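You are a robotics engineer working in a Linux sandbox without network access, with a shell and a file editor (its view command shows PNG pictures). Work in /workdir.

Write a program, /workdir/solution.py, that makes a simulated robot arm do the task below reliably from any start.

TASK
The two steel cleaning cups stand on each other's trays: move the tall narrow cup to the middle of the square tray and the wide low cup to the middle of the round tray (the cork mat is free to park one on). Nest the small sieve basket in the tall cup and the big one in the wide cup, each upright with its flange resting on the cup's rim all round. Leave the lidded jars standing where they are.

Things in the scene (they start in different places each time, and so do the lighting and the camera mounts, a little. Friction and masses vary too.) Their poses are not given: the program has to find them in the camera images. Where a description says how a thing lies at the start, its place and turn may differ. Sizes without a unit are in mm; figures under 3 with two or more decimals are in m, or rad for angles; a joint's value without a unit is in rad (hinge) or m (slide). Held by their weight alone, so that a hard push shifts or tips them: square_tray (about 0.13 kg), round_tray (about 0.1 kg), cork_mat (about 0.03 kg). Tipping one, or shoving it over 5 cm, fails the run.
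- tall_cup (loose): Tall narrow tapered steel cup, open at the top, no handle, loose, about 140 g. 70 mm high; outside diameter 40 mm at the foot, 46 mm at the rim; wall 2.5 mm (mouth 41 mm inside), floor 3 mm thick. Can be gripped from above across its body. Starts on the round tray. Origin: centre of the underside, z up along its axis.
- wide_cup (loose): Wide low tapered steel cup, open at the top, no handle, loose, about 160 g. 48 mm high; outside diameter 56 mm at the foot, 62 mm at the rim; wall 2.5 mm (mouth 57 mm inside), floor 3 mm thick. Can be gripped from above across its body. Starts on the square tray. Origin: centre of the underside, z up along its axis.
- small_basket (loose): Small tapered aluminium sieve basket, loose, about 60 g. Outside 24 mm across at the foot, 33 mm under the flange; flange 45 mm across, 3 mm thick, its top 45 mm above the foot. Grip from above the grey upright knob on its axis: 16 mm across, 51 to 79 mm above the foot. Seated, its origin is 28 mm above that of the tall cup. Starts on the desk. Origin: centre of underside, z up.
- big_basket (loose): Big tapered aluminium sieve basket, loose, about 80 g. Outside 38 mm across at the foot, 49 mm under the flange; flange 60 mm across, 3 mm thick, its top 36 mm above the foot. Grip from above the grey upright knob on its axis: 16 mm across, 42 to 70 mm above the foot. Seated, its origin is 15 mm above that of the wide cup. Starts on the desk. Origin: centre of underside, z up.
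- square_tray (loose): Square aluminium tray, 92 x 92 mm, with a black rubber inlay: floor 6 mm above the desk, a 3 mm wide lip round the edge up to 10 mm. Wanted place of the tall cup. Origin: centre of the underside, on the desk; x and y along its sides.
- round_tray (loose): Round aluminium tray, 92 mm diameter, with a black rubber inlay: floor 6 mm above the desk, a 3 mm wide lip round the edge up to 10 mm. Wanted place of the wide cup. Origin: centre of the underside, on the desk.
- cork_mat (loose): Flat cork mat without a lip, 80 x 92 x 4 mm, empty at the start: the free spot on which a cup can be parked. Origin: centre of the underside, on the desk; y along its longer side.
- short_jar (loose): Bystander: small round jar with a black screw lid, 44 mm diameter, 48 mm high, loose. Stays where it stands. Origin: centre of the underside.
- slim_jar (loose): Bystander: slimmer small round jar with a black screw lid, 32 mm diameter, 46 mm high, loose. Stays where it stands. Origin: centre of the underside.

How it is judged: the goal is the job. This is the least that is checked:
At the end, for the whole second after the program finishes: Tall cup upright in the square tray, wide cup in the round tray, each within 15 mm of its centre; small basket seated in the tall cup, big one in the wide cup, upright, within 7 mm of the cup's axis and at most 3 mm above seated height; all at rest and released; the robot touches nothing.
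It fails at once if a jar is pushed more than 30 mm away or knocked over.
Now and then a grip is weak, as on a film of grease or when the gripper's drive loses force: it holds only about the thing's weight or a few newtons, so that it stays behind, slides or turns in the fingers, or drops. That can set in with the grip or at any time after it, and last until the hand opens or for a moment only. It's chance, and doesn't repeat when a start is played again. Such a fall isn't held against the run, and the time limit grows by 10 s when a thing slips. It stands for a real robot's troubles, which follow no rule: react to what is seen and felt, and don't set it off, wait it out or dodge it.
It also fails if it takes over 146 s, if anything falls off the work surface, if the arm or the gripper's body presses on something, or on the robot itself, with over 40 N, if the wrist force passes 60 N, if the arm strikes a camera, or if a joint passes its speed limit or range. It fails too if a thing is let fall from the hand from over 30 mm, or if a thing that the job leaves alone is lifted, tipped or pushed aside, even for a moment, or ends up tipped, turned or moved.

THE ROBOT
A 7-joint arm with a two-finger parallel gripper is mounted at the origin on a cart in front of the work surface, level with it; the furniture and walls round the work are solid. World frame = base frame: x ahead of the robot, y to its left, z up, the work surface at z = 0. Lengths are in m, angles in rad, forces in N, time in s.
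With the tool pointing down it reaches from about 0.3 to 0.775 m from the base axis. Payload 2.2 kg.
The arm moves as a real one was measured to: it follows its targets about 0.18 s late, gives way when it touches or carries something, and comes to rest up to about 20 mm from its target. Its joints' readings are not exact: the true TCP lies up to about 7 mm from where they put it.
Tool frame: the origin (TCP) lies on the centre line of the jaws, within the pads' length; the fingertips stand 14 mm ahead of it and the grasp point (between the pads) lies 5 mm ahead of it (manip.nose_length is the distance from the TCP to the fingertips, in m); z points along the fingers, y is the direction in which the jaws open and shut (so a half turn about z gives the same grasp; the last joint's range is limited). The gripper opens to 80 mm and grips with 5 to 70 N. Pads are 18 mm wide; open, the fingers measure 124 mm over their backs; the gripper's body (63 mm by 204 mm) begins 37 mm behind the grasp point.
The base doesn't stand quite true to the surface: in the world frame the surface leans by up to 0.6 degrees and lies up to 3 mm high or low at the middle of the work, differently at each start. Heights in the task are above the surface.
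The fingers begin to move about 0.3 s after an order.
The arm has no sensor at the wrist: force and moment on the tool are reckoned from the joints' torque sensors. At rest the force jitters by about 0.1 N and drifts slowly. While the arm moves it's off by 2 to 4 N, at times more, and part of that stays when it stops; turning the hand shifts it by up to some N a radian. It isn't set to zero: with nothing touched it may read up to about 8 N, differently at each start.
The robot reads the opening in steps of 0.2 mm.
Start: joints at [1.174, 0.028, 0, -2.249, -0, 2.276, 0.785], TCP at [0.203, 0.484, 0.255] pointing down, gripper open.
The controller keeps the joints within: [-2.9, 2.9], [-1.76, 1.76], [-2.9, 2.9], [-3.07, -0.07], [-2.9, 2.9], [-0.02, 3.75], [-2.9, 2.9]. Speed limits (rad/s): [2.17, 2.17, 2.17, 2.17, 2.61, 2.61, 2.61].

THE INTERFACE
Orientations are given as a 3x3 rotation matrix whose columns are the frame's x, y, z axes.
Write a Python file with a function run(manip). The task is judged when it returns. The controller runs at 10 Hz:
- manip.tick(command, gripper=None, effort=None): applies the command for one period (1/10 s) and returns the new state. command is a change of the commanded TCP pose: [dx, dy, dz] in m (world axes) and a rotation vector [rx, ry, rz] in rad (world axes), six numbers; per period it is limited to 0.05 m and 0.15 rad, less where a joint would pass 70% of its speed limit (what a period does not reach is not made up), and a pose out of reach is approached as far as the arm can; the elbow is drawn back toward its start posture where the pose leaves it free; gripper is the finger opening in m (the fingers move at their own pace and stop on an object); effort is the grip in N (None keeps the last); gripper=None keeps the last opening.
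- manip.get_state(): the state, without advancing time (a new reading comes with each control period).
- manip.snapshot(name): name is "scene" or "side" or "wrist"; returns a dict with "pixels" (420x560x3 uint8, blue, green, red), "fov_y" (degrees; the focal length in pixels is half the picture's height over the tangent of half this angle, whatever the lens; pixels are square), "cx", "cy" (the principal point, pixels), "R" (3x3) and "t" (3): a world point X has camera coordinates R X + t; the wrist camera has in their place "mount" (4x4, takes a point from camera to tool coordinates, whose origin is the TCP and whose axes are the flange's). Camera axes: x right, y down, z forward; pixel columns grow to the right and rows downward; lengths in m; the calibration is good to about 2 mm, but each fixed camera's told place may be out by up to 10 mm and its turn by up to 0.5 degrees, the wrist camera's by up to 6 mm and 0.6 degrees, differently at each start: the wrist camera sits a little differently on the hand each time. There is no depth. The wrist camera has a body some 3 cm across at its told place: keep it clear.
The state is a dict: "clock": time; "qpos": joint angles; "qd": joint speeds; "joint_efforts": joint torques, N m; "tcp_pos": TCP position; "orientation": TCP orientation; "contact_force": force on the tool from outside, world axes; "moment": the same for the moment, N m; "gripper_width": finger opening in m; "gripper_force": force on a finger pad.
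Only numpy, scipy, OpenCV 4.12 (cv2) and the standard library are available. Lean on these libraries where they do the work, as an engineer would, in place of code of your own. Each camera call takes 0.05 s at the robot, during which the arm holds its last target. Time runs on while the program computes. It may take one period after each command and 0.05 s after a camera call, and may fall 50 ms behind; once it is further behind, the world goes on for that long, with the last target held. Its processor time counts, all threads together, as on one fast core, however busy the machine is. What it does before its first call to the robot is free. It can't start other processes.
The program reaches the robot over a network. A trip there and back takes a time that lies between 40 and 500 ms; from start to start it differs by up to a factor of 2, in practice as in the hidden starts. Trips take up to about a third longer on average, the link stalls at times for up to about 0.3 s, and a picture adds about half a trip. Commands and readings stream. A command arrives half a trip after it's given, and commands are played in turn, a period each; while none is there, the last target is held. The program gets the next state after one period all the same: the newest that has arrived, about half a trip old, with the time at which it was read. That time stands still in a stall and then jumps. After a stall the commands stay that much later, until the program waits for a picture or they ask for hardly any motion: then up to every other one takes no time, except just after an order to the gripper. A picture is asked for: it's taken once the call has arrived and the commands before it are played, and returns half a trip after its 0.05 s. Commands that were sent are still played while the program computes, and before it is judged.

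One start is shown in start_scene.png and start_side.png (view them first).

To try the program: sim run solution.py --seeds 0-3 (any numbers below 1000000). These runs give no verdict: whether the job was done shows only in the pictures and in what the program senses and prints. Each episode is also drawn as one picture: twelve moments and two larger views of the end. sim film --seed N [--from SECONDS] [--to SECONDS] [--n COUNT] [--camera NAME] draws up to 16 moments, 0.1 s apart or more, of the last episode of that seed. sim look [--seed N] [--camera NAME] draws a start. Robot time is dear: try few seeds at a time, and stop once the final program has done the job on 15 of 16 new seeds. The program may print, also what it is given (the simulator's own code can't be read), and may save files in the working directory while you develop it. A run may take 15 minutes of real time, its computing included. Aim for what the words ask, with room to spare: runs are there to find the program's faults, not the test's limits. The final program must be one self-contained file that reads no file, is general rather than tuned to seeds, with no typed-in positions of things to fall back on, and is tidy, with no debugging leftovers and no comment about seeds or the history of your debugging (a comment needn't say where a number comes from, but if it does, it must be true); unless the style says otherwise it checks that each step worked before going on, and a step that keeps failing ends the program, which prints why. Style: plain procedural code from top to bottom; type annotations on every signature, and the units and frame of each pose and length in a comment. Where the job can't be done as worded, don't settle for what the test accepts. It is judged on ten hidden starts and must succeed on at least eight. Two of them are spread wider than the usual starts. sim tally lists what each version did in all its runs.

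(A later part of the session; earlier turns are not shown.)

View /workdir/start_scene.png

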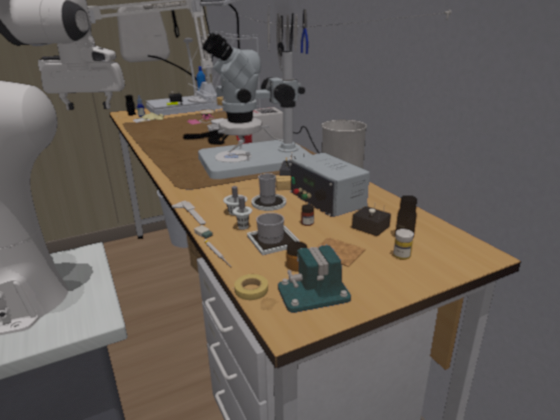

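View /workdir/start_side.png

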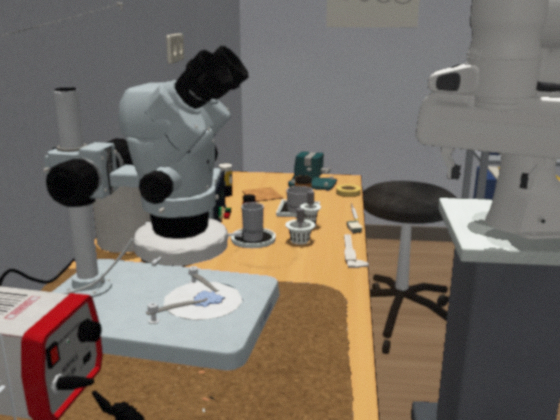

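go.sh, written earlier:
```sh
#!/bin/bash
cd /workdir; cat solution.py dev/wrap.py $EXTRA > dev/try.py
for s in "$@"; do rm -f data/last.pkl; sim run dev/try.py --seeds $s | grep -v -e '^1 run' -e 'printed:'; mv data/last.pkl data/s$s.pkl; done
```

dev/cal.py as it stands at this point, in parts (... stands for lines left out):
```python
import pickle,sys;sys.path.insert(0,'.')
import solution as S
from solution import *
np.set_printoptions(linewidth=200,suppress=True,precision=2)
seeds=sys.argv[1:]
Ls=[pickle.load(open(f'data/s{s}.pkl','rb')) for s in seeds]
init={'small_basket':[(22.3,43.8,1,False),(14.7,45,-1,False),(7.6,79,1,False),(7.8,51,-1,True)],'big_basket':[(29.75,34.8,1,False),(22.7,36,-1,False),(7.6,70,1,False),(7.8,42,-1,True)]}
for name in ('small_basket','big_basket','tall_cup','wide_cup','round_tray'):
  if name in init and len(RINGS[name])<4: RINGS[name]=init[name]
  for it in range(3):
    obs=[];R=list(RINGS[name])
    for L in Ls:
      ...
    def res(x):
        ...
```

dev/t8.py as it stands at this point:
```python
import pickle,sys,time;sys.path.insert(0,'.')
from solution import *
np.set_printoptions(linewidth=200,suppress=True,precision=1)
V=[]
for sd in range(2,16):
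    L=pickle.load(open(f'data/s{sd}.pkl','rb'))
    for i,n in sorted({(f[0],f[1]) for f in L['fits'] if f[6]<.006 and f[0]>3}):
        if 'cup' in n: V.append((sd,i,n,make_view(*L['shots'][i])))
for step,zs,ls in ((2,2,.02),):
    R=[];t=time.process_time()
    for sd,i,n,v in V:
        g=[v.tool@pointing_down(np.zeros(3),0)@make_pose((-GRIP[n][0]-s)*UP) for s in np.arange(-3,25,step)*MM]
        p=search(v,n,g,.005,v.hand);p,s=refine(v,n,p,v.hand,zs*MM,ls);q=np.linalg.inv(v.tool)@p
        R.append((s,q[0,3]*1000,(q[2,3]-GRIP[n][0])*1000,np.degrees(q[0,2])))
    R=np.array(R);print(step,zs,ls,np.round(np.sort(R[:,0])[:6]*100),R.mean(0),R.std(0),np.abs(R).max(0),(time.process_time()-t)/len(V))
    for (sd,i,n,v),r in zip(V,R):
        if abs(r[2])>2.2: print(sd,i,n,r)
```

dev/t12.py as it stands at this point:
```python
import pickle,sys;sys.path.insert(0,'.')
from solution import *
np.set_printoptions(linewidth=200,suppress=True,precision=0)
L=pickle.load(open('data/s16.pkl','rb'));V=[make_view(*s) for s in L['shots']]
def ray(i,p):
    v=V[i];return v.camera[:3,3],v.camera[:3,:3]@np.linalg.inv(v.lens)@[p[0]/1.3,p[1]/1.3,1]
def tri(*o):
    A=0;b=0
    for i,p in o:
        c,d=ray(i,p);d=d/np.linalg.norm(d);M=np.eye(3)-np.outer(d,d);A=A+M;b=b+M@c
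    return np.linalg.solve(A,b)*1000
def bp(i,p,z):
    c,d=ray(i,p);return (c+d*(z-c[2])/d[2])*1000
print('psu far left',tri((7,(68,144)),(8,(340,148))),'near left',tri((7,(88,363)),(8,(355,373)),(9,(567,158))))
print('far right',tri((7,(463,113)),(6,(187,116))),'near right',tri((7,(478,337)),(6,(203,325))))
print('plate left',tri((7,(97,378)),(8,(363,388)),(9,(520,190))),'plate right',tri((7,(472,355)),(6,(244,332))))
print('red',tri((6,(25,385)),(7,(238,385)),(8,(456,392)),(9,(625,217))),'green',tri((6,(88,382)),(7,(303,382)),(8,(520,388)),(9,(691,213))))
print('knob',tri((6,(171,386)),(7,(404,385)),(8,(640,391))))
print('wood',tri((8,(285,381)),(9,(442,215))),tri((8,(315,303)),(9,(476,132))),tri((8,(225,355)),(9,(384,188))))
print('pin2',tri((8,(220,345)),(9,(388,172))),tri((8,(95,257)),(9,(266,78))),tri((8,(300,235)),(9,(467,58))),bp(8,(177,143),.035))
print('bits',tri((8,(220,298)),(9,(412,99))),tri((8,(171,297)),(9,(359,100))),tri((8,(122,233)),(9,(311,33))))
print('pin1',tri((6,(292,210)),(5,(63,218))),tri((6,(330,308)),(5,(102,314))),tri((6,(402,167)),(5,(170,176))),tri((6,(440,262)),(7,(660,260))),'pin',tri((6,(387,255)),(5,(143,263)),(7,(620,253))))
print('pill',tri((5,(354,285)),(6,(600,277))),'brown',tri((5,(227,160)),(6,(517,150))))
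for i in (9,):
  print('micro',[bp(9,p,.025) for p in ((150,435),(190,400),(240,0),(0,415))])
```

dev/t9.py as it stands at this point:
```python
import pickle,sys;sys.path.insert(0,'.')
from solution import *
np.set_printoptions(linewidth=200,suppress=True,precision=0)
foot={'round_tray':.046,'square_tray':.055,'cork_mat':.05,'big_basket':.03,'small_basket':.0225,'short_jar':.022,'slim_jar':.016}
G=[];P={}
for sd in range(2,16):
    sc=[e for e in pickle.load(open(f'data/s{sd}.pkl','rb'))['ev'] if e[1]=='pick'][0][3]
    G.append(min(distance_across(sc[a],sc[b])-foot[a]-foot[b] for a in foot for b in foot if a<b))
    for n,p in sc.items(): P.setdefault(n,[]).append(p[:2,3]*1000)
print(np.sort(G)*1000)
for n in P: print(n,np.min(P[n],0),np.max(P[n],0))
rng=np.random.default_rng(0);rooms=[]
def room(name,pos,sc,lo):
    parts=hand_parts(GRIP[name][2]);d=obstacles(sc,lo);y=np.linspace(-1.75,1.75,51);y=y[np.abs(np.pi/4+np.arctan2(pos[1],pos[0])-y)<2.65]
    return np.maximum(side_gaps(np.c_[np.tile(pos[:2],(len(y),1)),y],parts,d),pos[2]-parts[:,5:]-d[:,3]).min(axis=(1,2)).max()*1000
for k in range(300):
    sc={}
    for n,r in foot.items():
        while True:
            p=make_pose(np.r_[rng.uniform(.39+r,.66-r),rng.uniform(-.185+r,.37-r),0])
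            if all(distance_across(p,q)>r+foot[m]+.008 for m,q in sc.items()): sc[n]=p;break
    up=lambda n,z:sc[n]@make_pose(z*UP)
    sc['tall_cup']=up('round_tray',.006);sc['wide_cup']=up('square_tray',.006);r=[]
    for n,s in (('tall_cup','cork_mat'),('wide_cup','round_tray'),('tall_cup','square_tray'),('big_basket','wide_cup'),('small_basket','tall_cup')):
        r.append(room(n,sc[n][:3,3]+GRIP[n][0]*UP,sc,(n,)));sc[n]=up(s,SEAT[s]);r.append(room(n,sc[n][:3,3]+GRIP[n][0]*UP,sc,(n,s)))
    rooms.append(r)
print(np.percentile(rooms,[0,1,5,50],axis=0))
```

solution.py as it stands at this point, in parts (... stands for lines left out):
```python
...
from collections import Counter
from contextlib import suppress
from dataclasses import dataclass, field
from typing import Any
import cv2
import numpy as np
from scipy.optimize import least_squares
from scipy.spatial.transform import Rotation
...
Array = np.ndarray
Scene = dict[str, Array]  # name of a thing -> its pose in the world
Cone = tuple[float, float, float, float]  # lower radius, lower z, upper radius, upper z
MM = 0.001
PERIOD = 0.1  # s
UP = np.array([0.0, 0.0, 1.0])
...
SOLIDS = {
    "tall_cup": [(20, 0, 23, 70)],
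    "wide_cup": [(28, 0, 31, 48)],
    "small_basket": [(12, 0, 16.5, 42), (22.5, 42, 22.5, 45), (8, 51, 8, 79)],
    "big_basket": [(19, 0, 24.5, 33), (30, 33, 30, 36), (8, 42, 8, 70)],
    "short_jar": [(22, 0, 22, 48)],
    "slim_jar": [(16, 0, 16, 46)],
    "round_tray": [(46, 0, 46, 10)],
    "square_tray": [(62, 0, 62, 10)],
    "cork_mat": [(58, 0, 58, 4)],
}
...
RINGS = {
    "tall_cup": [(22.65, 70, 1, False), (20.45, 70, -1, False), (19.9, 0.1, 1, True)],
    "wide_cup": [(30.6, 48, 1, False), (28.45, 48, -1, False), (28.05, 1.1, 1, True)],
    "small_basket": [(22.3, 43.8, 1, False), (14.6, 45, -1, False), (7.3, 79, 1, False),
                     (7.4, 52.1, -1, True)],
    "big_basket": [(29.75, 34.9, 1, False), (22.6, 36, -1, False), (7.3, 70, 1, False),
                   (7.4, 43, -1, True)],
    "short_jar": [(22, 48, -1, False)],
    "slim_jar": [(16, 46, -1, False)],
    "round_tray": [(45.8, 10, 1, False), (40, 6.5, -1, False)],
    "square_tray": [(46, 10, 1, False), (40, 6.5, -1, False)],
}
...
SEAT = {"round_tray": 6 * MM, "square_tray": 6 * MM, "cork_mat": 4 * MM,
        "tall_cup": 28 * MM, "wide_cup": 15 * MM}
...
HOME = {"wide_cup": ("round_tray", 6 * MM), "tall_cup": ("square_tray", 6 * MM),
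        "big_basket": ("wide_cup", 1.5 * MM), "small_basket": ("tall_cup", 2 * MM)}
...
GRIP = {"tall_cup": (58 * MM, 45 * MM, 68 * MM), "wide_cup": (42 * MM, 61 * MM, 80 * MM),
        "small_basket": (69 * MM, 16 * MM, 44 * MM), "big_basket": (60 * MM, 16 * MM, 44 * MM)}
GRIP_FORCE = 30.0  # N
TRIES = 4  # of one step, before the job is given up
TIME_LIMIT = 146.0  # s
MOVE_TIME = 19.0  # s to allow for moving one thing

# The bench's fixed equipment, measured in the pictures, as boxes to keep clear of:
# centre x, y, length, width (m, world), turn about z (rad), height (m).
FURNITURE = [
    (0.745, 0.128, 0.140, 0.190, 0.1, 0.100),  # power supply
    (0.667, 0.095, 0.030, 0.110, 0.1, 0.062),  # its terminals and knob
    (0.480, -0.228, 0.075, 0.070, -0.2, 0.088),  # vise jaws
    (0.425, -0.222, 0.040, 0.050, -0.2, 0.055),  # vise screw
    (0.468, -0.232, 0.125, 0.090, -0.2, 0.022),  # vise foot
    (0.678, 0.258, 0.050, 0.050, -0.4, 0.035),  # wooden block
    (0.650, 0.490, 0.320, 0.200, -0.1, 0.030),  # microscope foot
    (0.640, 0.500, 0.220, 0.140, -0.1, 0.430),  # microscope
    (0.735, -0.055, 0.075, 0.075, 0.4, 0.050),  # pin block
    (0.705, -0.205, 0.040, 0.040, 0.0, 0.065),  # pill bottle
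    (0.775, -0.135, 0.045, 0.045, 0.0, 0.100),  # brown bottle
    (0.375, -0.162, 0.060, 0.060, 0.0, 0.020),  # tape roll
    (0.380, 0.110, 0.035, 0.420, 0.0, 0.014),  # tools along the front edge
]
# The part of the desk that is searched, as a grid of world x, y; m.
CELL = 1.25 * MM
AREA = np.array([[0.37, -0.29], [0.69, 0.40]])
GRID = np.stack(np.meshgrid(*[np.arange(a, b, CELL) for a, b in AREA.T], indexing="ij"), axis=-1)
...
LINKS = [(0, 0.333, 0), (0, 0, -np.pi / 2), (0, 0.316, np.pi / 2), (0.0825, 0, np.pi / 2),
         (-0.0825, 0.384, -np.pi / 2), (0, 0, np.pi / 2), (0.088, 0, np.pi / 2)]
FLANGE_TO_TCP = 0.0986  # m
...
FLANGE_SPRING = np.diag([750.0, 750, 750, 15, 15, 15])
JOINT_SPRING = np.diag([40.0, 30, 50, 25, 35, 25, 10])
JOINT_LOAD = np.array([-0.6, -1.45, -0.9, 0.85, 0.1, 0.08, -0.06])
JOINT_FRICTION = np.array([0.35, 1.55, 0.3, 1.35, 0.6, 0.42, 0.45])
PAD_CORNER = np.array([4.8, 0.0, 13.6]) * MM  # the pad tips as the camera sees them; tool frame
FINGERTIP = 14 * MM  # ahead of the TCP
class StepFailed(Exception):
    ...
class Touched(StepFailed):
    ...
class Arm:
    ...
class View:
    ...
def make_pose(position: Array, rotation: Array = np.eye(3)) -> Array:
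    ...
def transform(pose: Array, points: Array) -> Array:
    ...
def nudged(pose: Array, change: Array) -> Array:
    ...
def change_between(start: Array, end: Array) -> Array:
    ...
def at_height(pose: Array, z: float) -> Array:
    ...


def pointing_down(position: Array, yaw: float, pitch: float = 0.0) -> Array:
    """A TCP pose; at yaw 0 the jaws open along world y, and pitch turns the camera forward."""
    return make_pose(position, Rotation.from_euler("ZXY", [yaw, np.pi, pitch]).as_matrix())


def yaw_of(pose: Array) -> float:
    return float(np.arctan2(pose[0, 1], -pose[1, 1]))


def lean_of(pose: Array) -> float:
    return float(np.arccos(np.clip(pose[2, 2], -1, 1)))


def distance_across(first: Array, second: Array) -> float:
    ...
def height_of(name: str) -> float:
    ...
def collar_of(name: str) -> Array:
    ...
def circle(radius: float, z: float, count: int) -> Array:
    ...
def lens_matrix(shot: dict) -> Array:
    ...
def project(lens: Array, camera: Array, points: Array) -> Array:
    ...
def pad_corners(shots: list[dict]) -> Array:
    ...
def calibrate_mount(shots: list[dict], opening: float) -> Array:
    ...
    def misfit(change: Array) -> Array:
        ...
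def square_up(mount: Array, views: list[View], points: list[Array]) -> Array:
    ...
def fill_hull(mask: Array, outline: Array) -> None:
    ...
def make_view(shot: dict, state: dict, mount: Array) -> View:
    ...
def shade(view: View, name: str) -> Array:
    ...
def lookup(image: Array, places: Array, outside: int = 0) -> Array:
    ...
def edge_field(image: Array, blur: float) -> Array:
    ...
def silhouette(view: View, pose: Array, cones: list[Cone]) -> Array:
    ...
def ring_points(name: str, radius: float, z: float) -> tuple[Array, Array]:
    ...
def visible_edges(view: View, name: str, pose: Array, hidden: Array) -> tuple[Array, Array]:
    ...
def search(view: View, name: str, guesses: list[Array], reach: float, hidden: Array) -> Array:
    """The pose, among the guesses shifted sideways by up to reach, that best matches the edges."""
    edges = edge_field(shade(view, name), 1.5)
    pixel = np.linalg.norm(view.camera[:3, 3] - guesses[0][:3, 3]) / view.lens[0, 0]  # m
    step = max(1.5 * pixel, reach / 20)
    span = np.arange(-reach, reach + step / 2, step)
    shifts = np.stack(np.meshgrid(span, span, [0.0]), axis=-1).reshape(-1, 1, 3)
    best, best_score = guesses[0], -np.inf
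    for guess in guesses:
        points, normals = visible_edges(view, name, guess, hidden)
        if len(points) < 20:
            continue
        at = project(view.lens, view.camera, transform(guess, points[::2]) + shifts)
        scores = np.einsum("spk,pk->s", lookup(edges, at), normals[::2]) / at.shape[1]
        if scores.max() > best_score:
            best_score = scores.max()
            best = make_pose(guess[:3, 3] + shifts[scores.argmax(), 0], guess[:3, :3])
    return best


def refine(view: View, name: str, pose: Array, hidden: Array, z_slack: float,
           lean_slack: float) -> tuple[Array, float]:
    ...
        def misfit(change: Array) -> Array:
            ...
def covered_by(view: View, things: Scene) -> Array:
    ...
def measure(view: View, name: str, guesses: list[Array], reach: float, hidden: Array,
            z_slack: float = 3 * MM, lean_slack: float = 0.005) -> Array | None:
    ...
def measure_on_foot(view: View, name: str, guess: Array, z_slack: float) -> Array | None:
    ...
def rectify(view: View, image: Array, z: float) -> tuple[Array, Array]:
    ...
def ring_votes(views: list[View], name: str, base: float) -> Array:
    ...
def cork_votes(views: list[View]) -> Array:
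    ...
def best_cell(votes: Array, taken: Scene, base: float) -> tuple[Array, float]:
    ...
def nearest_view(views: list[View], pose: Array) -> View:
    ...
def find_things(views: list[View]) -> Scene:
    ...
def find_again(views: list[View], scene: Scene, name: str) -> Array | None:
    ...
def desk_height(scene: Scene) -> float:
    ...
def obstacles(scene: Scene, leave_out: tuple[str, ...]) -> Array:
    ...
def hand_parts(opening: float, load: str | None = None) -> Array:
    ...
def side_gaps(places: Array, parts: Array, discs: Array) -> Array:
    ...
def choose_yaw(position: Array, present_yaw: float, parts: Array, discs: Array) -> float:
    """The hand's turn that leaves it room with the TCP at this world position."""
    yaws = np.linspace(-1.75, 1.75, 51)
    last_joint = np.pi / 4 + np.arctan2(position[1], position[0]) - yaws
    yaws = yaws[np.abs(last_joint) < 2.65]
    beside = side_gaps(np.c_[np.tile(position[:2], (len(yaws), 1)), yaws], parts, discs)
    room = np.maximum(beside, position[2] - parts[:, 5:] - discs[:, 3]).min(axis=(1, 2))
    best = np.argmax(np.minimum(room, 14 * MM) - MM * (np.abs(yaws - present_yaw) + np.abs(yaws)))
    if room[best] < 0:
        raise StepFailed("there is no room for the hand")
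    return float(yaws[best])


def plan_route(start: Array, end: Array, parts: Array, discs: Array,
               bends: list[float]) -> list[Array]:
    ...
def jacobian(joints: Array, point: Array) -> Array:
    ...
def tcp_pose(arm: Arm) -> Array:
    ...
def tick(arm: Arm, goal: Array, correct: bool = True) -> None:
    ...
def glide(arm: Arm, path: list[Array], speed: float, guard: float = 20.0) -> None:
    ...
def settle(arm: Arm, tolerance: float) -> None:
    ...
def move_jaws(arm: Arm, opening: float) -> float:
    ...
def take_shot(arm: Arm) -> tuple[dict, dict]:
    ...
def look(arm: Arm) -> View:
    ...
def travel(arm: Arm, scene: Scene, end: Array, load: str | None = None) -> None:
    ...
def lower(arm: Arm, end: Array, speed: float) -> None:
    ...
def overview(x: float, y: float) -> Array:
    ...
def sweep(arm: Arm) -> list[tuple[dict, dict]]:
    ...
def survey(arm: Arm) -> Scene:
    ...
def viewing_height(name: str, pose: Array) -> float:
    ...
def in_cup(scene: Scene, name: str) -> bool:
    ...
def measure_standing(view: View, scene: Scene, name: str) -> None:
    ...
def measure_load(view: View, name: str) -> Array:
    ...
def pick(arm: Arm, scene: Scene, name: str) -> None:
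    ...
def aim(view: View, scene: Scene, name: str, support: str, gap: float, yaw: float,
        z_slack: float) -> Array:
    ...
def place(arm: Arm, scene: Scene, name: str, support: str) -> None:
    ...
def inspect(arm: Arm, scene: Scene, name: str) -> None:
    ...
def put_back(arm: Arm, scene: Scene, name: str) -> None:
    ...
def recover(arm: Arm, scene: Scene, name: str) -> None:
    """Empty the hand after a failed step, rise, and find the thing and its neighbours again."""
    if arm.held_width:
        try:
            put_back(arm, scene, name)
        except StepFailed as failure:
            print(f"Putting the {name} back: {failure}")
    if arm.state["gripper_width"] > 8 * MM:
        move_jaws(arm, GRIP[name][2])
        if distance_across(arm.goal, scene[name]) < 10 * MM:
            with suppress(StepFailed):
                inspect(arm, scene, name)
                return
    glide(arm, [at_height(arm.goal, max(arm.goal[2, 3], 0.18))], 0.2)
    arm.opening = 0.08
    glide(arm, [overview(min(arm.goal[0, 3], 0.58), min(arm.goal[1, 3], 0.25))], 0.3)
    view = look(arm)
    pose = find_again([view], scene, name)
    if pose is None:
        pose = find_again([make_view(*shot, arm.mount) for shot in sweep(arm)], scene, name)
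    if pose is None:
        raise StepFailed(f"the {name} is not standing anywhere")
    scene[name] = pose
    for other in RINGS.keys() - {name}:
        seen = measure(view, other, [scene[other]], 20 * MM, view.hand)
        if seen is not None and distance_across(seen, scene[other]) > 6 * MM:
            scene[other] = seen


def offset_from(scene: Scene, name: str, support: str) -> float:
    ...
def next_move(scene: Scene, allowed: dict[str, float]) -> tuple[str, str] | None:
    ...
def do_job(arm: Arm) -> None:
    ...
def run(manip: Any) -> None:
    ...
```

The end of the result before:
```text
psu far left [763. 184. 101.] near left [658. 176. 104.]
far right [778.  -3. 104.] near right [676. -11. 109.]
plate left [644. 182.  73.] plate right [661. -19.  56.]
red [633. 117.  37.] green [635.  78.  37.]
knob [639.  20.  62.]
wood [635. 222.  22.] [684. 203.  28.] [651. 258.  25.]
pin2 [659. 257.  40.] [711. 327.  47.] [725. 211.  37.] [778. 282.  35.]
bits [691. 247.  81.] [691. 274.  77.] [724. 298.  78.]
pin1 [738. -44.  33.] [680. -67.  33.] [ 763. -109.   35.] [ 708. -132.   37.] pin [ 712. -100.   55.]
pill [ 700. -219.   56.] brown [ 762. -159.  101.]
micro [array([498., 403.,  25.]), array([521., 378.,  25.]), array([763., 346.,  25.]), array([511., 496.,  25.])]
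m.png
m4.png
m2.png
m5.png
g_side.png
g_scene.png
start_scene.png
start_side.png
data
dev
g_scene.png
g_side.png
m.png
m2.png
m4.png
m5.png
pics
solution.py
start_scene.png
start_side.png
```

```bash
cd /workdir && ls -t pics | head -20; python3 - <<'E'
import pickle,numpy as np
np.set_printoptions(suppress=True,precision=0,linewidth=200)
for f in ('s12','s15drop'):
    L=pickle.load(open(f'data/{f}.pkl','rb'));print(f)
    for e in L['ev']:
        if e[1] in('pick','recover','place'): print(round(L['ticks'][e[0]-1][2]['clock'],1),e[1],e[2],*[f"{n[:5]}{e[3][n][:2,3]*1000}" for n in sorted(e[3])])
E
sim film --seed 15 --n 16 --camera scene
```

```text
film_32_16.png
part_0_15.png
film_31_15.png
film_30_12.png
film_29_15.png
film_28_14.png
film_27_12.png
film_26_11.png
film_25_13.png
film_24_12.png
film_23_11.png
film_22_10.png
film_21_9.png
film_20_8.png
film_19_7.png
film_18_6.png
film_17_5.png
film_16_4.png
film_15_3.png
film_14_2.png
s12
6.6 pick ['tall_cup'] big_b[481. 255.] cork_[556. 244.] round[562.   5.] short[ 502. -139.] slim_[614. -69.] small[469. -61.] squar[495. 130.] tall_[554.   4.] wide_[501. 124.]
14.4 place ['tall_cup', 'cork_mat'] big_b[481. 255.] cork_[556. 244.] round[562.   5.] short[ 502. -139.] slim_[614. -69.] small[469. -61.] squar[495. 130.] tall_[554.   2.] wide_[501. 124.]
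16.6 recover ['tall_cup'] big_b[481. 255.] cork_[556. 244.] round[562.   5.] short[ 502. -139.] slim_[614. -69.] small[469. -61.] squar[495. 130.] tall_[554.   2.] wide_[501. 124.]
20.0 pick ['wide_cup'] big_b[481. 255.] cork_[556. 244.] round[562.   5.] short[ 502. -139.] slim_[614. -69.] small[469. -61.] squar[495. 130.] tall_[572. 215.] wide_[501. 124.]
27.1 place ['wide_cup', 'round_tray'] big_b[481. 255.] cork_[556. 244.] round[562.   5.] short[ 502. -139.] slim_[614. -69.] small[469. -61.] squar[495. 130.] tall_[572. 215.] wide_[501. 124.]
34.5 pick ['tall_cup'] big_b[481. 255.] cork_[556. 244.] round[560.   4.] short[ 502. -139.] slim_[614. -69.] small[469. -61.] squar[495. 130.] tall_[572. 215.] wide_[562.   3.]
40.9 recover ['tall_cup'] big_b[481. 255.] cork_[556. 244.] round[560.   4.] short[ 502. -139.] slim_[614. -69.] small[469. -61.] squar[495. 130.] tall_[571. 213.] wide_[562.   3.]
45.1 pick ['tall_cup'] big_b[481. 255.] cork_[556. 244.] round[560.   4.] short[ 502. -139.] slim_[614. -69.] small[469. -61.] squar[495. 130.] tall_[571. 212.] wide_[562.   3.]
50.3 recover ['tall_cup'] big_b[481. 255.] cork_[556. 244.] round[560.   4.] short[ 502. -139.] slim_[614. -69.] small[469. -61.] squar[495. 130.] tall_[571. 212.] wide_[562.   3.]
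54.7 pick ['tall_cup'] big_b[481. 255.] cork_[556. 244.] round[560.   4.] short[ 502. -139.] slim_[614. -69.] small[469. -61.] squar[495. 130.] tall_[571. 211.] wide_[562.   3.]
59.7 recover ['tall_cup'] big_b[481. 255.] cork_[556. 244.] round[560.   4.] short[ 502. -139.] slim_[614. -69.] small[469. -61.] squar[495. 130.] tall_[571. 211.] wide_[562.   3.]
64.3 pick ['tall_cup'] big_b[481. 255.] cork_[556. 244.] round[560.   4.] short[ 502. -139.] slim_[614. -69.] small[469. -61.] squar[495. 130.] tall_[571. 211.] wide_[562.   3.]
69.2 place ['tall_cup', 'square_tray'] big_b[481. 255.] cork_[556. 244.] round[560.   4.] short[ 502. -139.] slim_[614. -69.] small[469. -61.] squar[495. 130.] tall_[571. 211.] wide_[562.   3.]
78.2 pick ['big_basket'] big_b[481. 255.] cork_[556. 244.] round[560.   4.] short[ 502. -139.] slim_[614. -69.] small[469. -61.] squar[493. 129.] tall_[492. 129.] wide_[562.   3.]
84.0 place ['big_basket', 'wide_cup'] big_b[481. 253.] cork_[556. 244.] round[560.   4.] short[ 502. -139.] slim_[614. -69.] small[469. -61.] squar[493. 129.] tall_[492. 129.] wide_[562.   3.]
86.0 recover ['big_basket'] big_b[481. 253.] cork_[556. 244.] round[560.   4.] short[ 502. -139.] slim_[614. -69.] small[469. -61.] squar[493. 129.] tall_[492. 129.] wide_[562.   3.]
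88.3 pick ['big_basket'] big_b[528. 212.] cork_[556. 244.] round[560.   4.] short[ 502. -139.] slim_[614. -63.] small[469. -61.] squar[493. 129.] tall_[492. 129.] wide_[562.   3.]
95.5 place ['big_basket', 'wide_cup'] big_b[527. 215.] cork_[556. 244.] round[560.   4.] short[ 502. -139.] slim_[614. -63.] small[469. -61.] squar[493. 129.] tall_[492. 129.] wide_[562.   3.]
106.7 pick ['big_basket'] big_b[561.   1.] cork_[556. 244.] round[560.   4.] short[ 502. -139.] slim_[614. -63.] small[469. -61.] squar[493. 129.] tall_[492. 129.] wide_[561.   3.]
111.6 place ['big_basket', 'wide_cup'] big_b[561.   1.] cork_[556. 244.] round[560.   4.] short[ 502. -139.] slim_[614. -63.] small[469. -61.] squar[493. 129.] tall_[492. 129.] wide_[561.   3.]
121.0 pick ['small_basket'] big_b[561.   4.] cork_[556. 244.] round[560.   4.] short[ 502. -139.] slim_[614. -63.] small[469. -61.] squar[493. 129.] tall_[492. 129.] wide_[561.   4.]
126.3 place ['small_basket', 'tall_cup'] big_b[561.   4.] cork_[556. 244.] round[560.   4.] short[ 502. -139.] slim_[614. -63.] small[468. -59.] squar[493. 129.] tall_[492. 129.] wide_[561.   4.]
s15drop
6.0 pick ['tall_cup'] big_b[539. -34.] cork_[462.  67.] round[474. 205.] short[ 482. -113.] slim_[416. -90.] small[547. 260.] squar[ 596. -132.] tall_[473. 209.] wide_[ 592. -131.]
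14.1 place ['tall_cup', 'cork_mat'] big_b[539. -34.] cork_[462.  67.] round[474. 205.] short[ 482. -113.] slim_[416. -90.] small[547. 260.] squar[ 596. -132.] tall_[472. 208.] wide_[ 592. -131.]
22.2 pick ['wide_cup'] big_b[539. -34.] cork_[462.  67.] round[474. 205.] short[ 482. -113.] slim_[416. -90.] small[547. 260.] squar[ 596. -132.] tall_[459.  67.] wide_[ 592. -131.]
28.2 place ['wide_cup', 'round_tray'] big_b[539. -34.] cork_[462.  67.] round[474. 205.] short[ 482. -113.] slim_[416. -90.] small[547. 260.] squar[ 596. -132.] tall_[459.  67.] wide_[ 592. -131.]
31.3 recover ['wide_cup'] big_b[539. -34.] cork_[462.  67.] round[474. 205.] short[ 482. -113.] slim_[416. -90.] small[547. 260.] squar[ 596. -132.] tall_[459.  67.] wide_[ 592. -131.]
34.9 pick ['wide_cup'] big_b[539. -34.] cork_[462.  67.] round[474. 205.] short[ 482. -113.] slim_[416. -90.] small[547. 260.] squar[ 596. -132.] tall_[459.  67.] wide_[584.  51.]
39.8 recover ['wide_cup'] big_b[539. -34.] cork_[462.  67.] round[474. 205.] short[ 482. -113.] slim_[416. -90.] small[547. 260.] squar[ 596. -132.] tall_[459.  67.] wide_[584.  47.]
41.1 pick ['wide_cup'] big_b[539. -34.] cork_[462.  67.] round[474. 205.] short[ 482. -113.] slim_[416. -90.] small[547. 260.] squar[ 596. -132.] tall_[459.  67.] wide_[584.  48.]
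43.3 recover ['wide_cup'] big_b[539. -34.] cork_[462.  67.] round[474. 205.] short[ 482. -113.] slim_[416. -90.] small[547. 260.] squar[ 596. -132.] tall_[459.  67.] wide_[584.  48.]
44.6 pick ['wide_cup'] big_b[539. -34.] cork_[462.  67.] round[474. 205.] short[ 482. -113.] slim_[416. -90.] small[547. 260.] squar[ 596. -132.] tall_[459.  67.] wide_[584.  48.]
46.9 recover ['wide_cup'] big_b[539. -34.] cork_[462.  67.] round[474. 205.] short[ 482. -113.] slim_[416. -90.] small[547. 260.] squar[ 596. -132.] tall_[459.  67.] wide_[584.  48.]
picture: /workdir/pics/part_1_15.png
```

View /workdir/pics/part_1_15.png

View /workdir/pics/film_30_12.png

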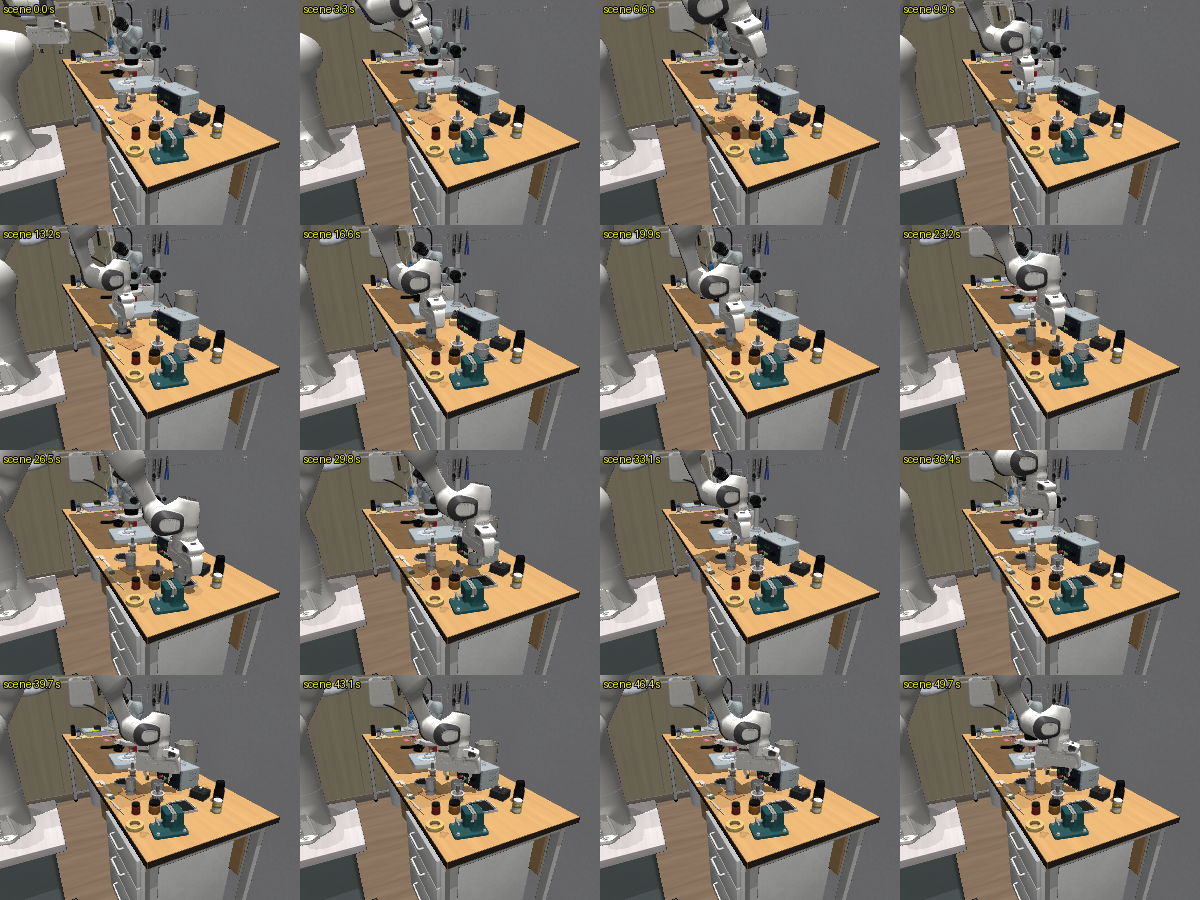

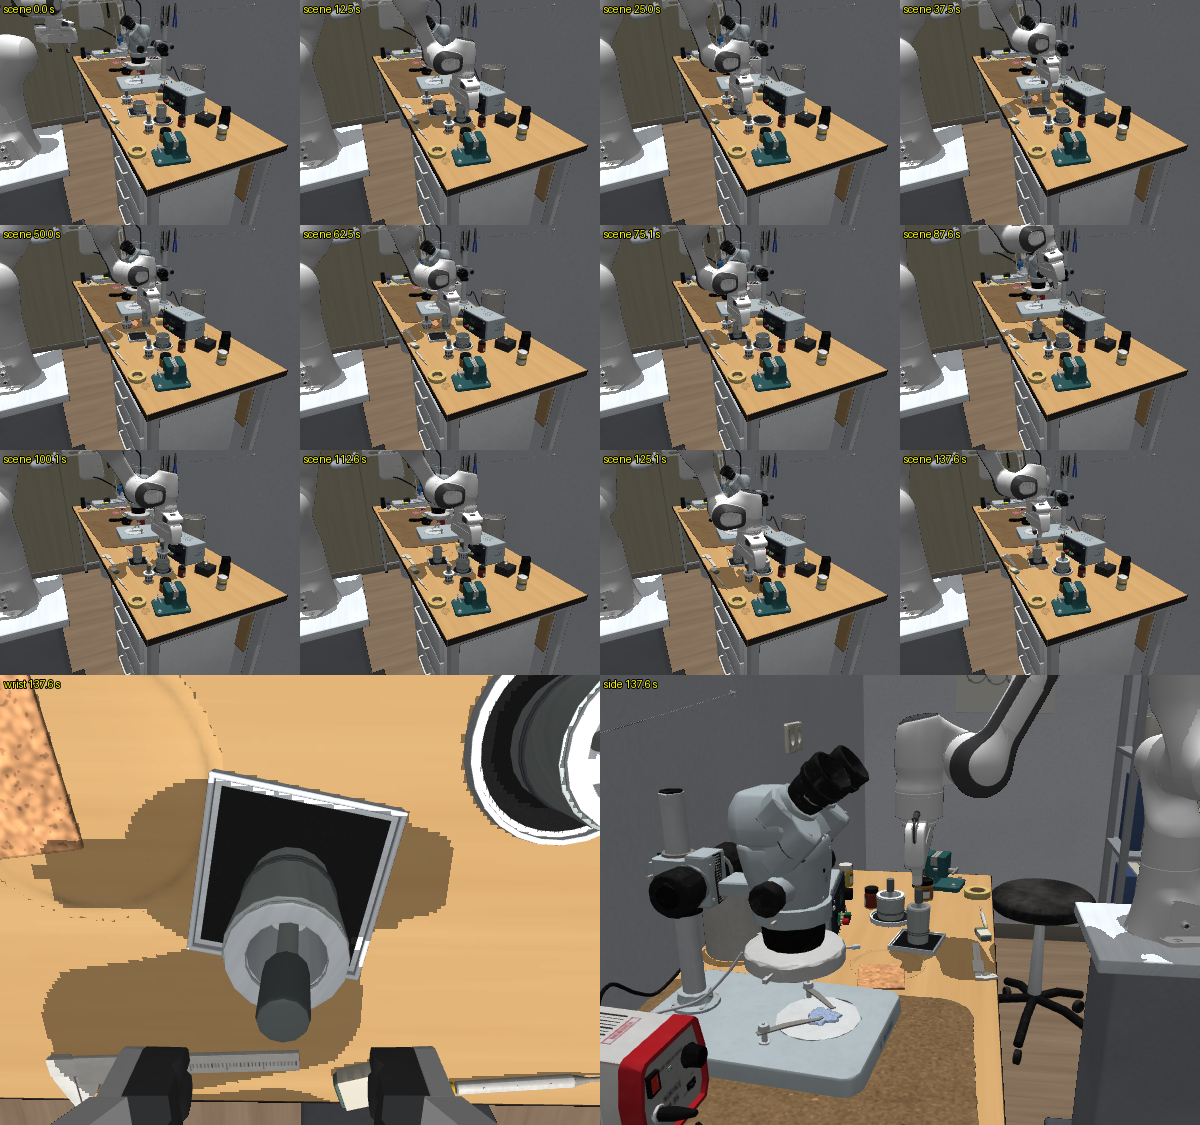

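```bash
cd /workdir && python3 - <<'E'
import pickle,sys
from solution import *
o=[]
for f in ('s12','s15drop'):
    L=pickle.load(open(f'data/{f}.pkl','rb'))
    V=[make_view(s[0],s[1],L['mount']) for s in L['shots']]
    hi=[i for i,v in enumerate(V) if v.tool[2,3]>.2 and i>0];print(f,[(i,round(L['shots'][i][1]['clock'],1)) for i in hi])
    for i in hi+[len(V)-1]:
        im=rectify(V[i],V[i].pixels,.004);im=(im[0]*im[1][...,None]).astype(np.uint8)[::-1,::-1].copy();cv2.putText(im,f'{f} {i}',(5,20),0,.6,(0,255,0));o.append(im)
while len(o)%2:o.append(o[0]*0)
cv2.imwrite('m2.png',np.vstack([np.hstack(o[i:i+2]) for i in range(0,len(o),2)]))
E
```

View /workdir/m2.png

```text
s12 [(1, 3.0), (2, 4.9), (3, 6.8), (6, 20.2), (26, 88.5)]
s15drop [(1, 2.8), (2, 4.6), (3, 6.2), (10, 35.1)]
```

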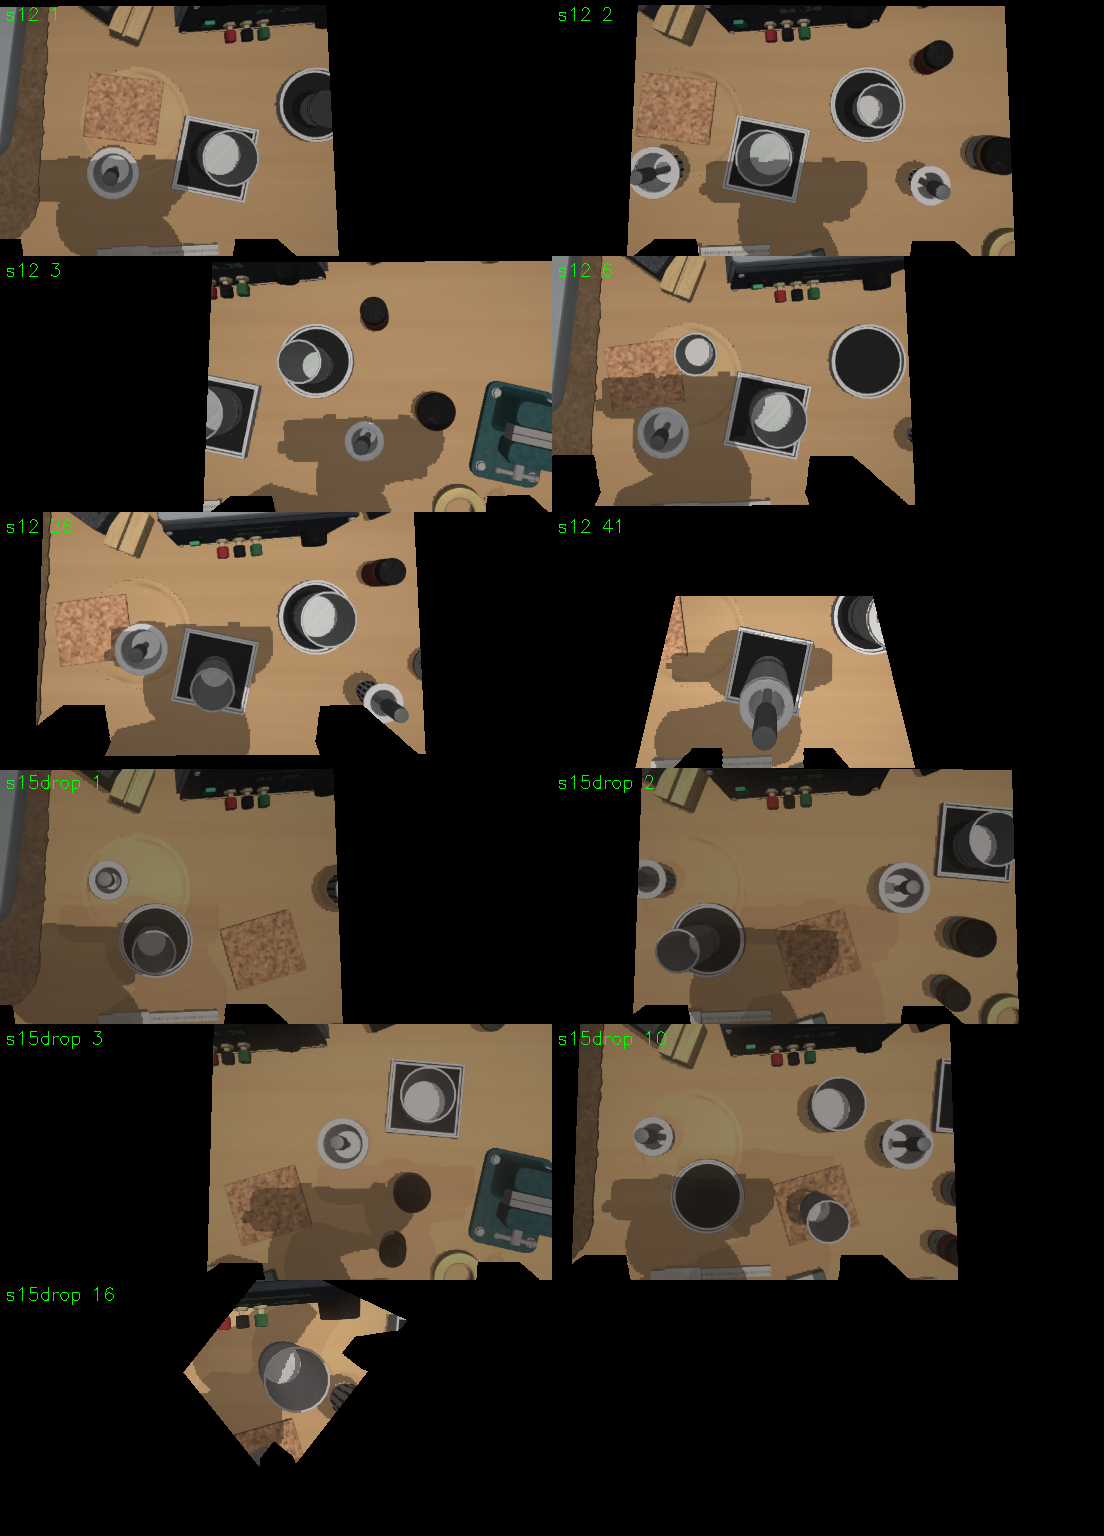

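```bash
cd /workdir && python3 - <<'E'
s=open('solution.py').read()
s=s.replace("normals[::2]) / at.shape[1]","normals[::2])")
a=s.index("    (0.745, 0.128");b=s.index("    (0.375, -0.162")
s=s[:a]+'''    (0.713, 0.085, 0.120, 0.204, 0.09, 0.105),  # power supply
    (0.644, 0.098, 0.024, 0.056, 0.09, 0.048),  # its terminals
    (0.650, 0.020, 0.024, 0.032, 0.09, 0.066),  # its knob
    (0.480, -0.228, 0.075, 0.070, -0.2, 0.088),  # vise jaws
    (0.425, -0.222, 0.040, 0.050, -0.2, 0.055),  # vise screw
    (0.468, -0.232, 0.125, 0.090, -0.2, 0.022),  # vise foot
    (0.668, 0.231, 0.055, 0.042, -0.4, 0.030),  # wooden block
    (0.650, 0.480, 0.320, 0.230, -0.13, 0.030),  # microscope foot
    (0.640, 0.500, 0.220, 0.140, -0.13, 0.430),  # microscope
    (0.718, 0.269, 0.084, 0.088, -0.6, 0.082),  # block of drill bits
    (0.722, -0.088, 0.064, 0.072, 0.4, 0.056),  # pin block
    (0.700, -0.219, 0.036, 0.036, 0.0, 0.060),  # pill bottle
    (0.762, -0.159, 0.040, 0.040, 0.0, 0.104),  # brown bottle
'''+s[b:]
open('solution.py','w').write(s)
E
sed -i 's/np.arange(-3,25,step)/np.arange(-12,25,step)/' dev/t8.py
python3 dev/t8.py; python3 dev/t11.py x >/dev/null; python3 dev/t9.py; python3 -c "
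import pickle,numpy as np
np.set_printoptions(suppress=True,precision=1)
for s in range(2,17):
    L=pickle.load(open(f'data/s{s}.pkl','rb'));print(L['mount'][:3,3]*1000,L['shots'][0][0]['mount'][:3,3]*1000)"
```

View /workdir/m.png

```text
2 2 0.02 [77. 77. 80. 80. 81. 81.] [ 0.9 -0.9 -0.4 -0.4] [0.1 0.8 1.2 0.4] [1.  3.1 5.2 1.3] 0.14944928843373492
7 14 tall_cup [ 1.  -1.  -2.4  0. ]
8 9 wide_cup [ 0.8 -0.9 -3.8  0.2]
8 10 wide_cup [ 0.8 -0.9 -3.6  0.1]
14 9 wide_cup [ 0.8 -0.5 -4.9 -0.6]
14 10 wide_cup [ 0.8 -0.4 -5.2 -0.5]
[-4. -2.  4. 13. 14. 15. 16. 19. 20. 20. 21. 22. 23. 32.]
tall_cup [ 473. -131.] [595. 257.]
wide_cup [ 461. -131.] [592. 264.]
big_basket [433. -34.] [544. 255.]
small_basket [ 419. -130.] [547. 260.]
round_tray [ 474. -130.] [596. 260.]
square_tray [ 455. -132.] [596. 266.]
short_jar [ 425. -243.] [640.  52.]
slim_jar [ 416. -244.] [624. -10.]
cork_mat [ 459. -119.] [606. 261.]
[[ 5.  3.  0. -2.  3.  8. -2.  8. -2. 24.]
 [ 6.  7.  0.  0.  7. 14. -2. 11. -2. 30.]
 [16. 14.  0.  0. 14. 16.  4. 20. -0. 30.]
 [34. 34. 24. 23. 34. 36. 30. 38. 26. 55.]]
[ 86.4   4.  -79.9] [ 82.5   4.1 -78.7]
[ 81.3   4.4 -77.2] [ 82.5   4.1 -78.7]
[ 81.2   4.6 -84.4] [ 82.5   4.1 -78.7]
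[ 78.1   3.4 -82.6] [ 82.5   4.1 -78.7]
[ 81.5   2.8 -75.3] [ 82.5   4.1 -78.7]
[ 81.9   6.4 -78.4] [ 82.5   4.1 -78.7]
[ 83.1   6.8 -78.2] [ 82.5   4.1 -78.7]
[ 82.    2.4 -78.2] [ 82.5   4.1 -78.7]
[ 85.7   8.3 -82.3] [ 82.5   4.1 -78.7]
[ 87.    5.7 -81. ] [ 82.5   4.1 -78.7]
[ 80.9   5.1 -75. ] [ 82.5   4.1 -78.7]
[ 81.9   1.8 -77. ] [ 82.5   4.1 -78.7]
[ 86.8   4.1 -76.3] [ 82.5   4.1 -78.7]
[ 80.1   9.9 -75.9] [ 82.5   4.1 -78.7]
[ 84.6   5.7 -76.1] [ 82.5   4.1 -78.7]
```

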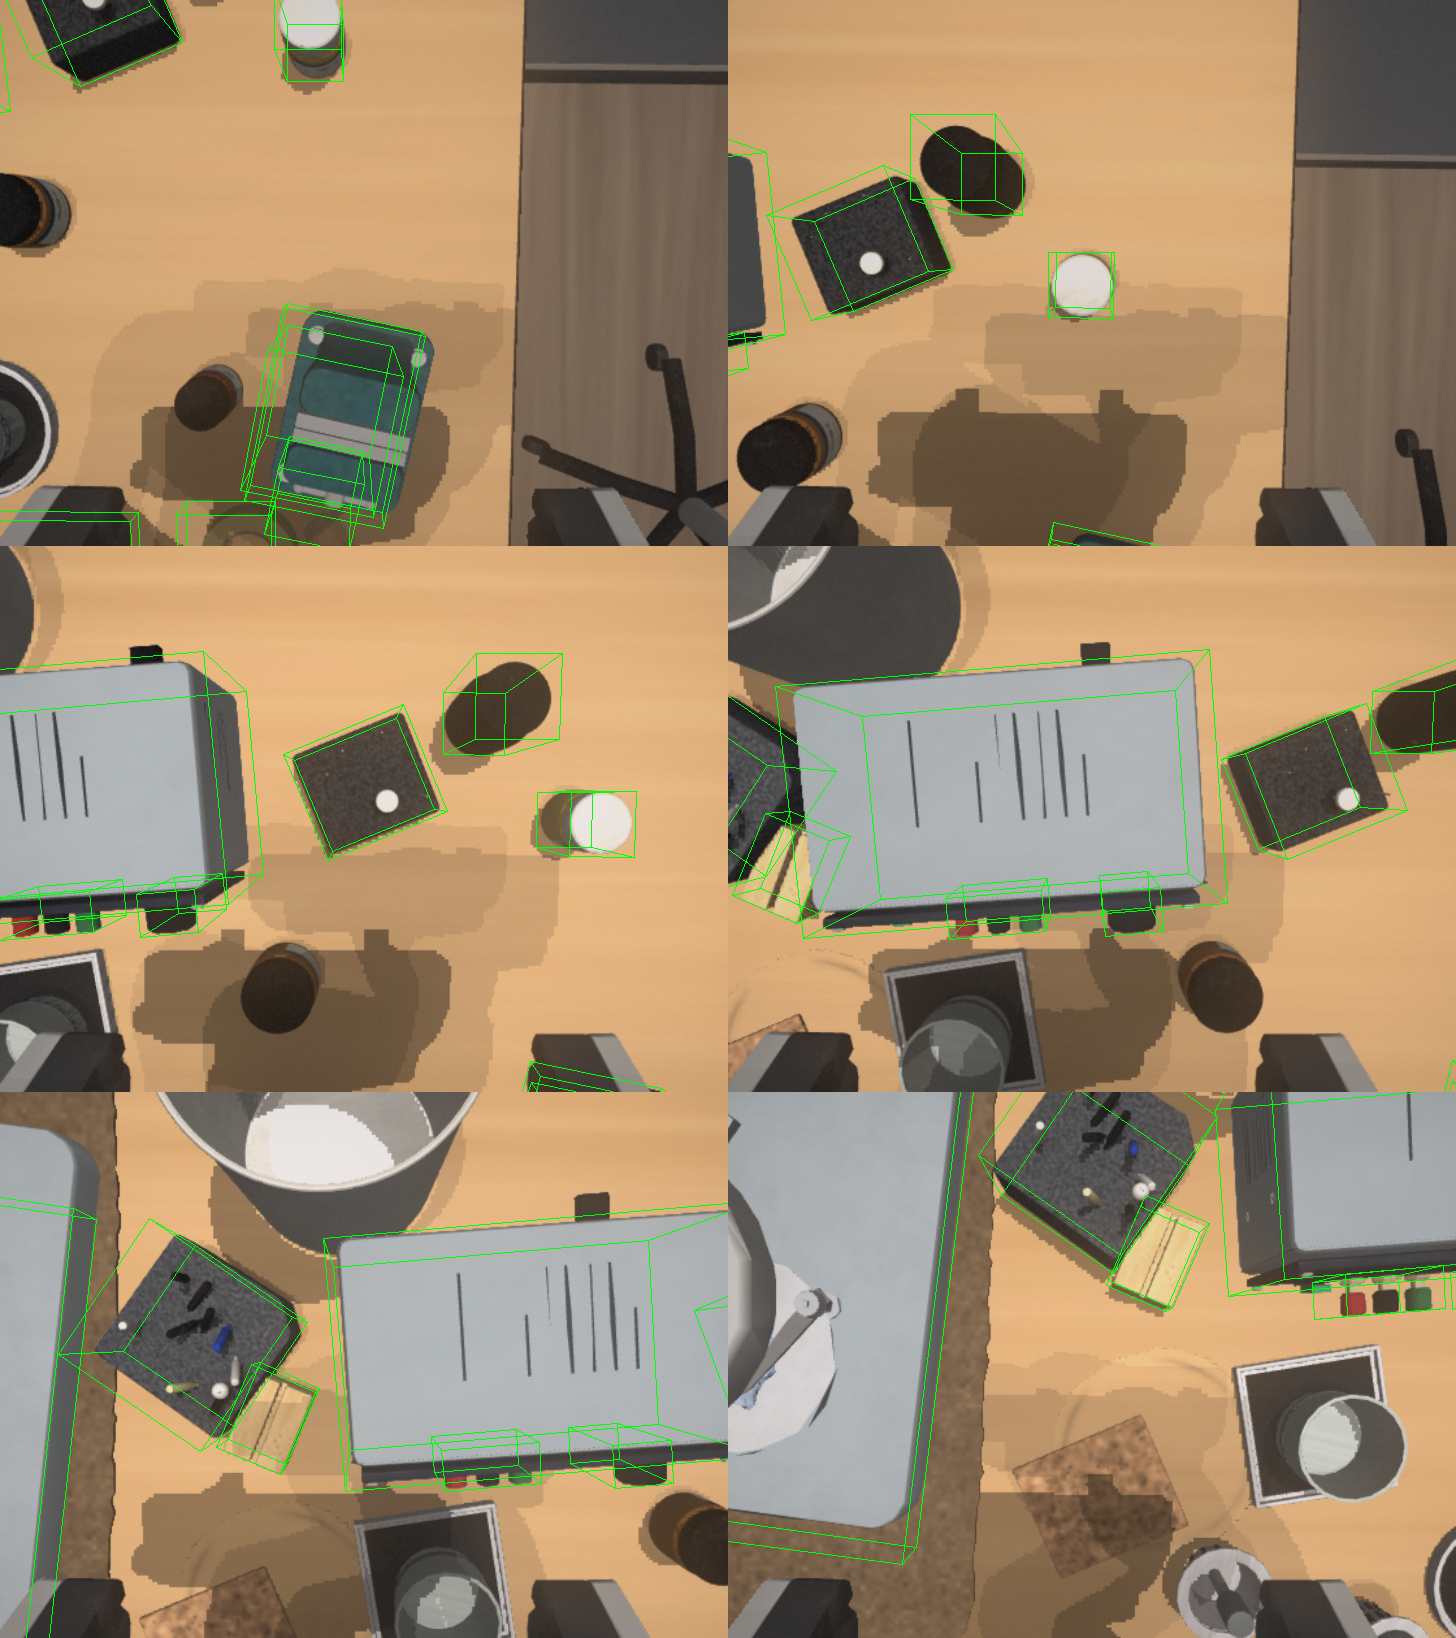

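```bash
cd /workdir && python3 - <<'E'
s=open('solution.py').read()
s=s.replace('''def yaw_of(pose: Array) -> float:
    return float(np.arctan2(pose[0, 1], -pose[1, 1]))
''','''def yaw_of(pose: Array) -> float:
    """A TCP pose's yaw, counted so that it does not jump anywhere in the last joint's range."""
    return float((np.arctan2(pose[0, 1], -pose[1, 1]) + 2.2) % (2 * np.pi) - 2.2)
''')
s=s.replace("np.linspace(-1.75, 1.75, 51)","np.arange(-25, 55) * 0.07")
s=s.replace('''    best = np.argmax(np.minimum(room, 14 * MM) - MM * (np.abs(yaws - present_yaw) + np.abs(yaws)))
''','''    bother = 0.8 * np.abs(yaws - present_yaw) + np.abs(yaws)  # mm of room that a turn must gain
    best = np.argmax(np.minimum(room, 14 * MM) - bother * MM)
''')
s=s.replace('''    glide(arm, [overview(min(arm.goal[0, 3], 0.58), min(arm.goal[1, 3], 0.25))], 0.3)
''','''    above = overview(min(arm.goal[0, 3], 0.58), min(arm.goal[1, 3], 0.25))
    halfway = pointing_down((arm.goal[:3, 3] + above[:3, 3]) / 2, yaw_of(arm.goal) / 2)
    glide(arm, [halfway, above], 0.3)
''')
open('solution.py','w').write(s)
E
sed -i 's/np.linspace(-1.75,1.75,51)/np.arange(-25,55)*.07/; s/\.66-r/.645-r/' dev/t9.py; python3 dev/t9.py | tail -4; echo > dev/plan.txt; dev/go.sh 16; python3 - <<'E'
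import pickle
from solution import *
np.set_printoptions(suppress=True,precision=2,linewidth=200)
L=pickle.load(open('data/s16.pkl','rb'))
for e in L['ev']:
    if e[1]=='move_jaws':
        t=L['ticks'][e[0]];print(round(t[2]['clock'],1),t[0][:3,3]*1000,round(yaw_of(t[0]),2),t[2]['qpos'],(t[2]['tcp_pos']-t[0][:3,3])*1000)
print(np.abs([t[2]['qd'] for t in L['ticks']]).max(0))
print(min(f[3] for f in L['fits']))
E
```

```text
[[12.  6.  1.  1.  6. 14. -1. 12. -2. 30.]
 [14. 12.  6.  6. 12. 16.  2. 18. -2. 30.]
 [18. 18. 14. 11. 18. 23.  6. 26. 10. 41.]
 [36. 35. 24. 27. 34. 39. 30. 46. 32. 59.]]
seed 16: ran (93.88 s, 1.58 s of it while the program computed)
  peaks (forces smoothed over 0.04 s; joint_speed as a share of its limit): {'wrist_N': 3.22, 'joint_speed': 0.48}
    tall_cup to cork_mat: 2.7 mm off the middle
    wide_cup to round_tray: 1.6 mm off the middle
    tall_cup to square_tray: 1.4 mm off the middle
    big_basket to wide_cup: the grip is weak
    big_basket to wide_cup: 0.4 mm off the middle
    small_basket to tall_cup: 0.1 mm off the middle
    Done: both cups are on their trays with their baskets in them
seed 16 drawn, picture: /workdir/pics/film_33_16.png
11.9 [457.06  -6.08  67.17] 0.0 [ 0.04  0.29 -0.04 -2.53  0.03  2.82  0.75] [ 0.94 -0.49  0.81]
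20.2 [514.06 265.46  63.96] 0.0 [ 0.46  0.53  0.02 -2.1  -0.04  2.62  1.29] [ 1.36 -0.03  1.12]
28.7 [555.08 123.64  50.34] 2.66 [ 0.13  0.55  0.09 -2.12 -0.12  2.65 -1.55] [-0.05 -0.16 -0.54]
37.0 [456.29   1.09  48.54] 0.91 [ 0.09  0.35 -0.07 -2.51  0.13  2.86 -0.24] [ 0.63 -0.46  0.23]
44.4 [515.01 264.28  63.34] 0.0 [ 0.49  0.53 -0.02 -2.09  0.02  2.63  1.24] [ 0.73  0.31 -0.38]
51.8 [559.97 126.15  62.98] 0.0 [ 0.24  0.52 -0.02 -2.11  0.02  2.63  1.  ] [1.19 0.74 2.49]
57.2 [459.52 189.08  62.86] 0.0 [ 0.37  0.38  0.01 -2.39 -0.02  2.77  1.19] [ 0.86 -1.19  0.26]
61.1 [459.52 189.08  62.86] 0.0 [ 0.38  0.38  0.01 -2.39 -0.02  2.76  1.19] [0.26 0.29 0.07]
65.6 [458.72 189.06  62.85] 0.0 [ 0.39  0.37  0.   -2.4  -0.02  2.77  1.19] [-0.18  0.34  0.25]
74.7 [458.04   2.82  84.99] 0.0 [ 0.04  0.24 -0.03 -2.53  0.02  2.77  0.78] [-0.03  0.23  0.45]
79.7 [430.5   91.73  72.4 ] -0.35 [ 0.18  0.25  0.03 -2.58 -0.02  2.83  1.36] [ 0.73 -0.7   0.69]
90.3 [560.98 127.08 106.79] 0.0 [ 0.22  0.43  0.01 -2.13 -0.02  2.56  1.02] [0.35 0.22 0.25]
[0.44 0.31 0.33 0.53 0.26 1.06 1.26]
0.6190476190476191
```

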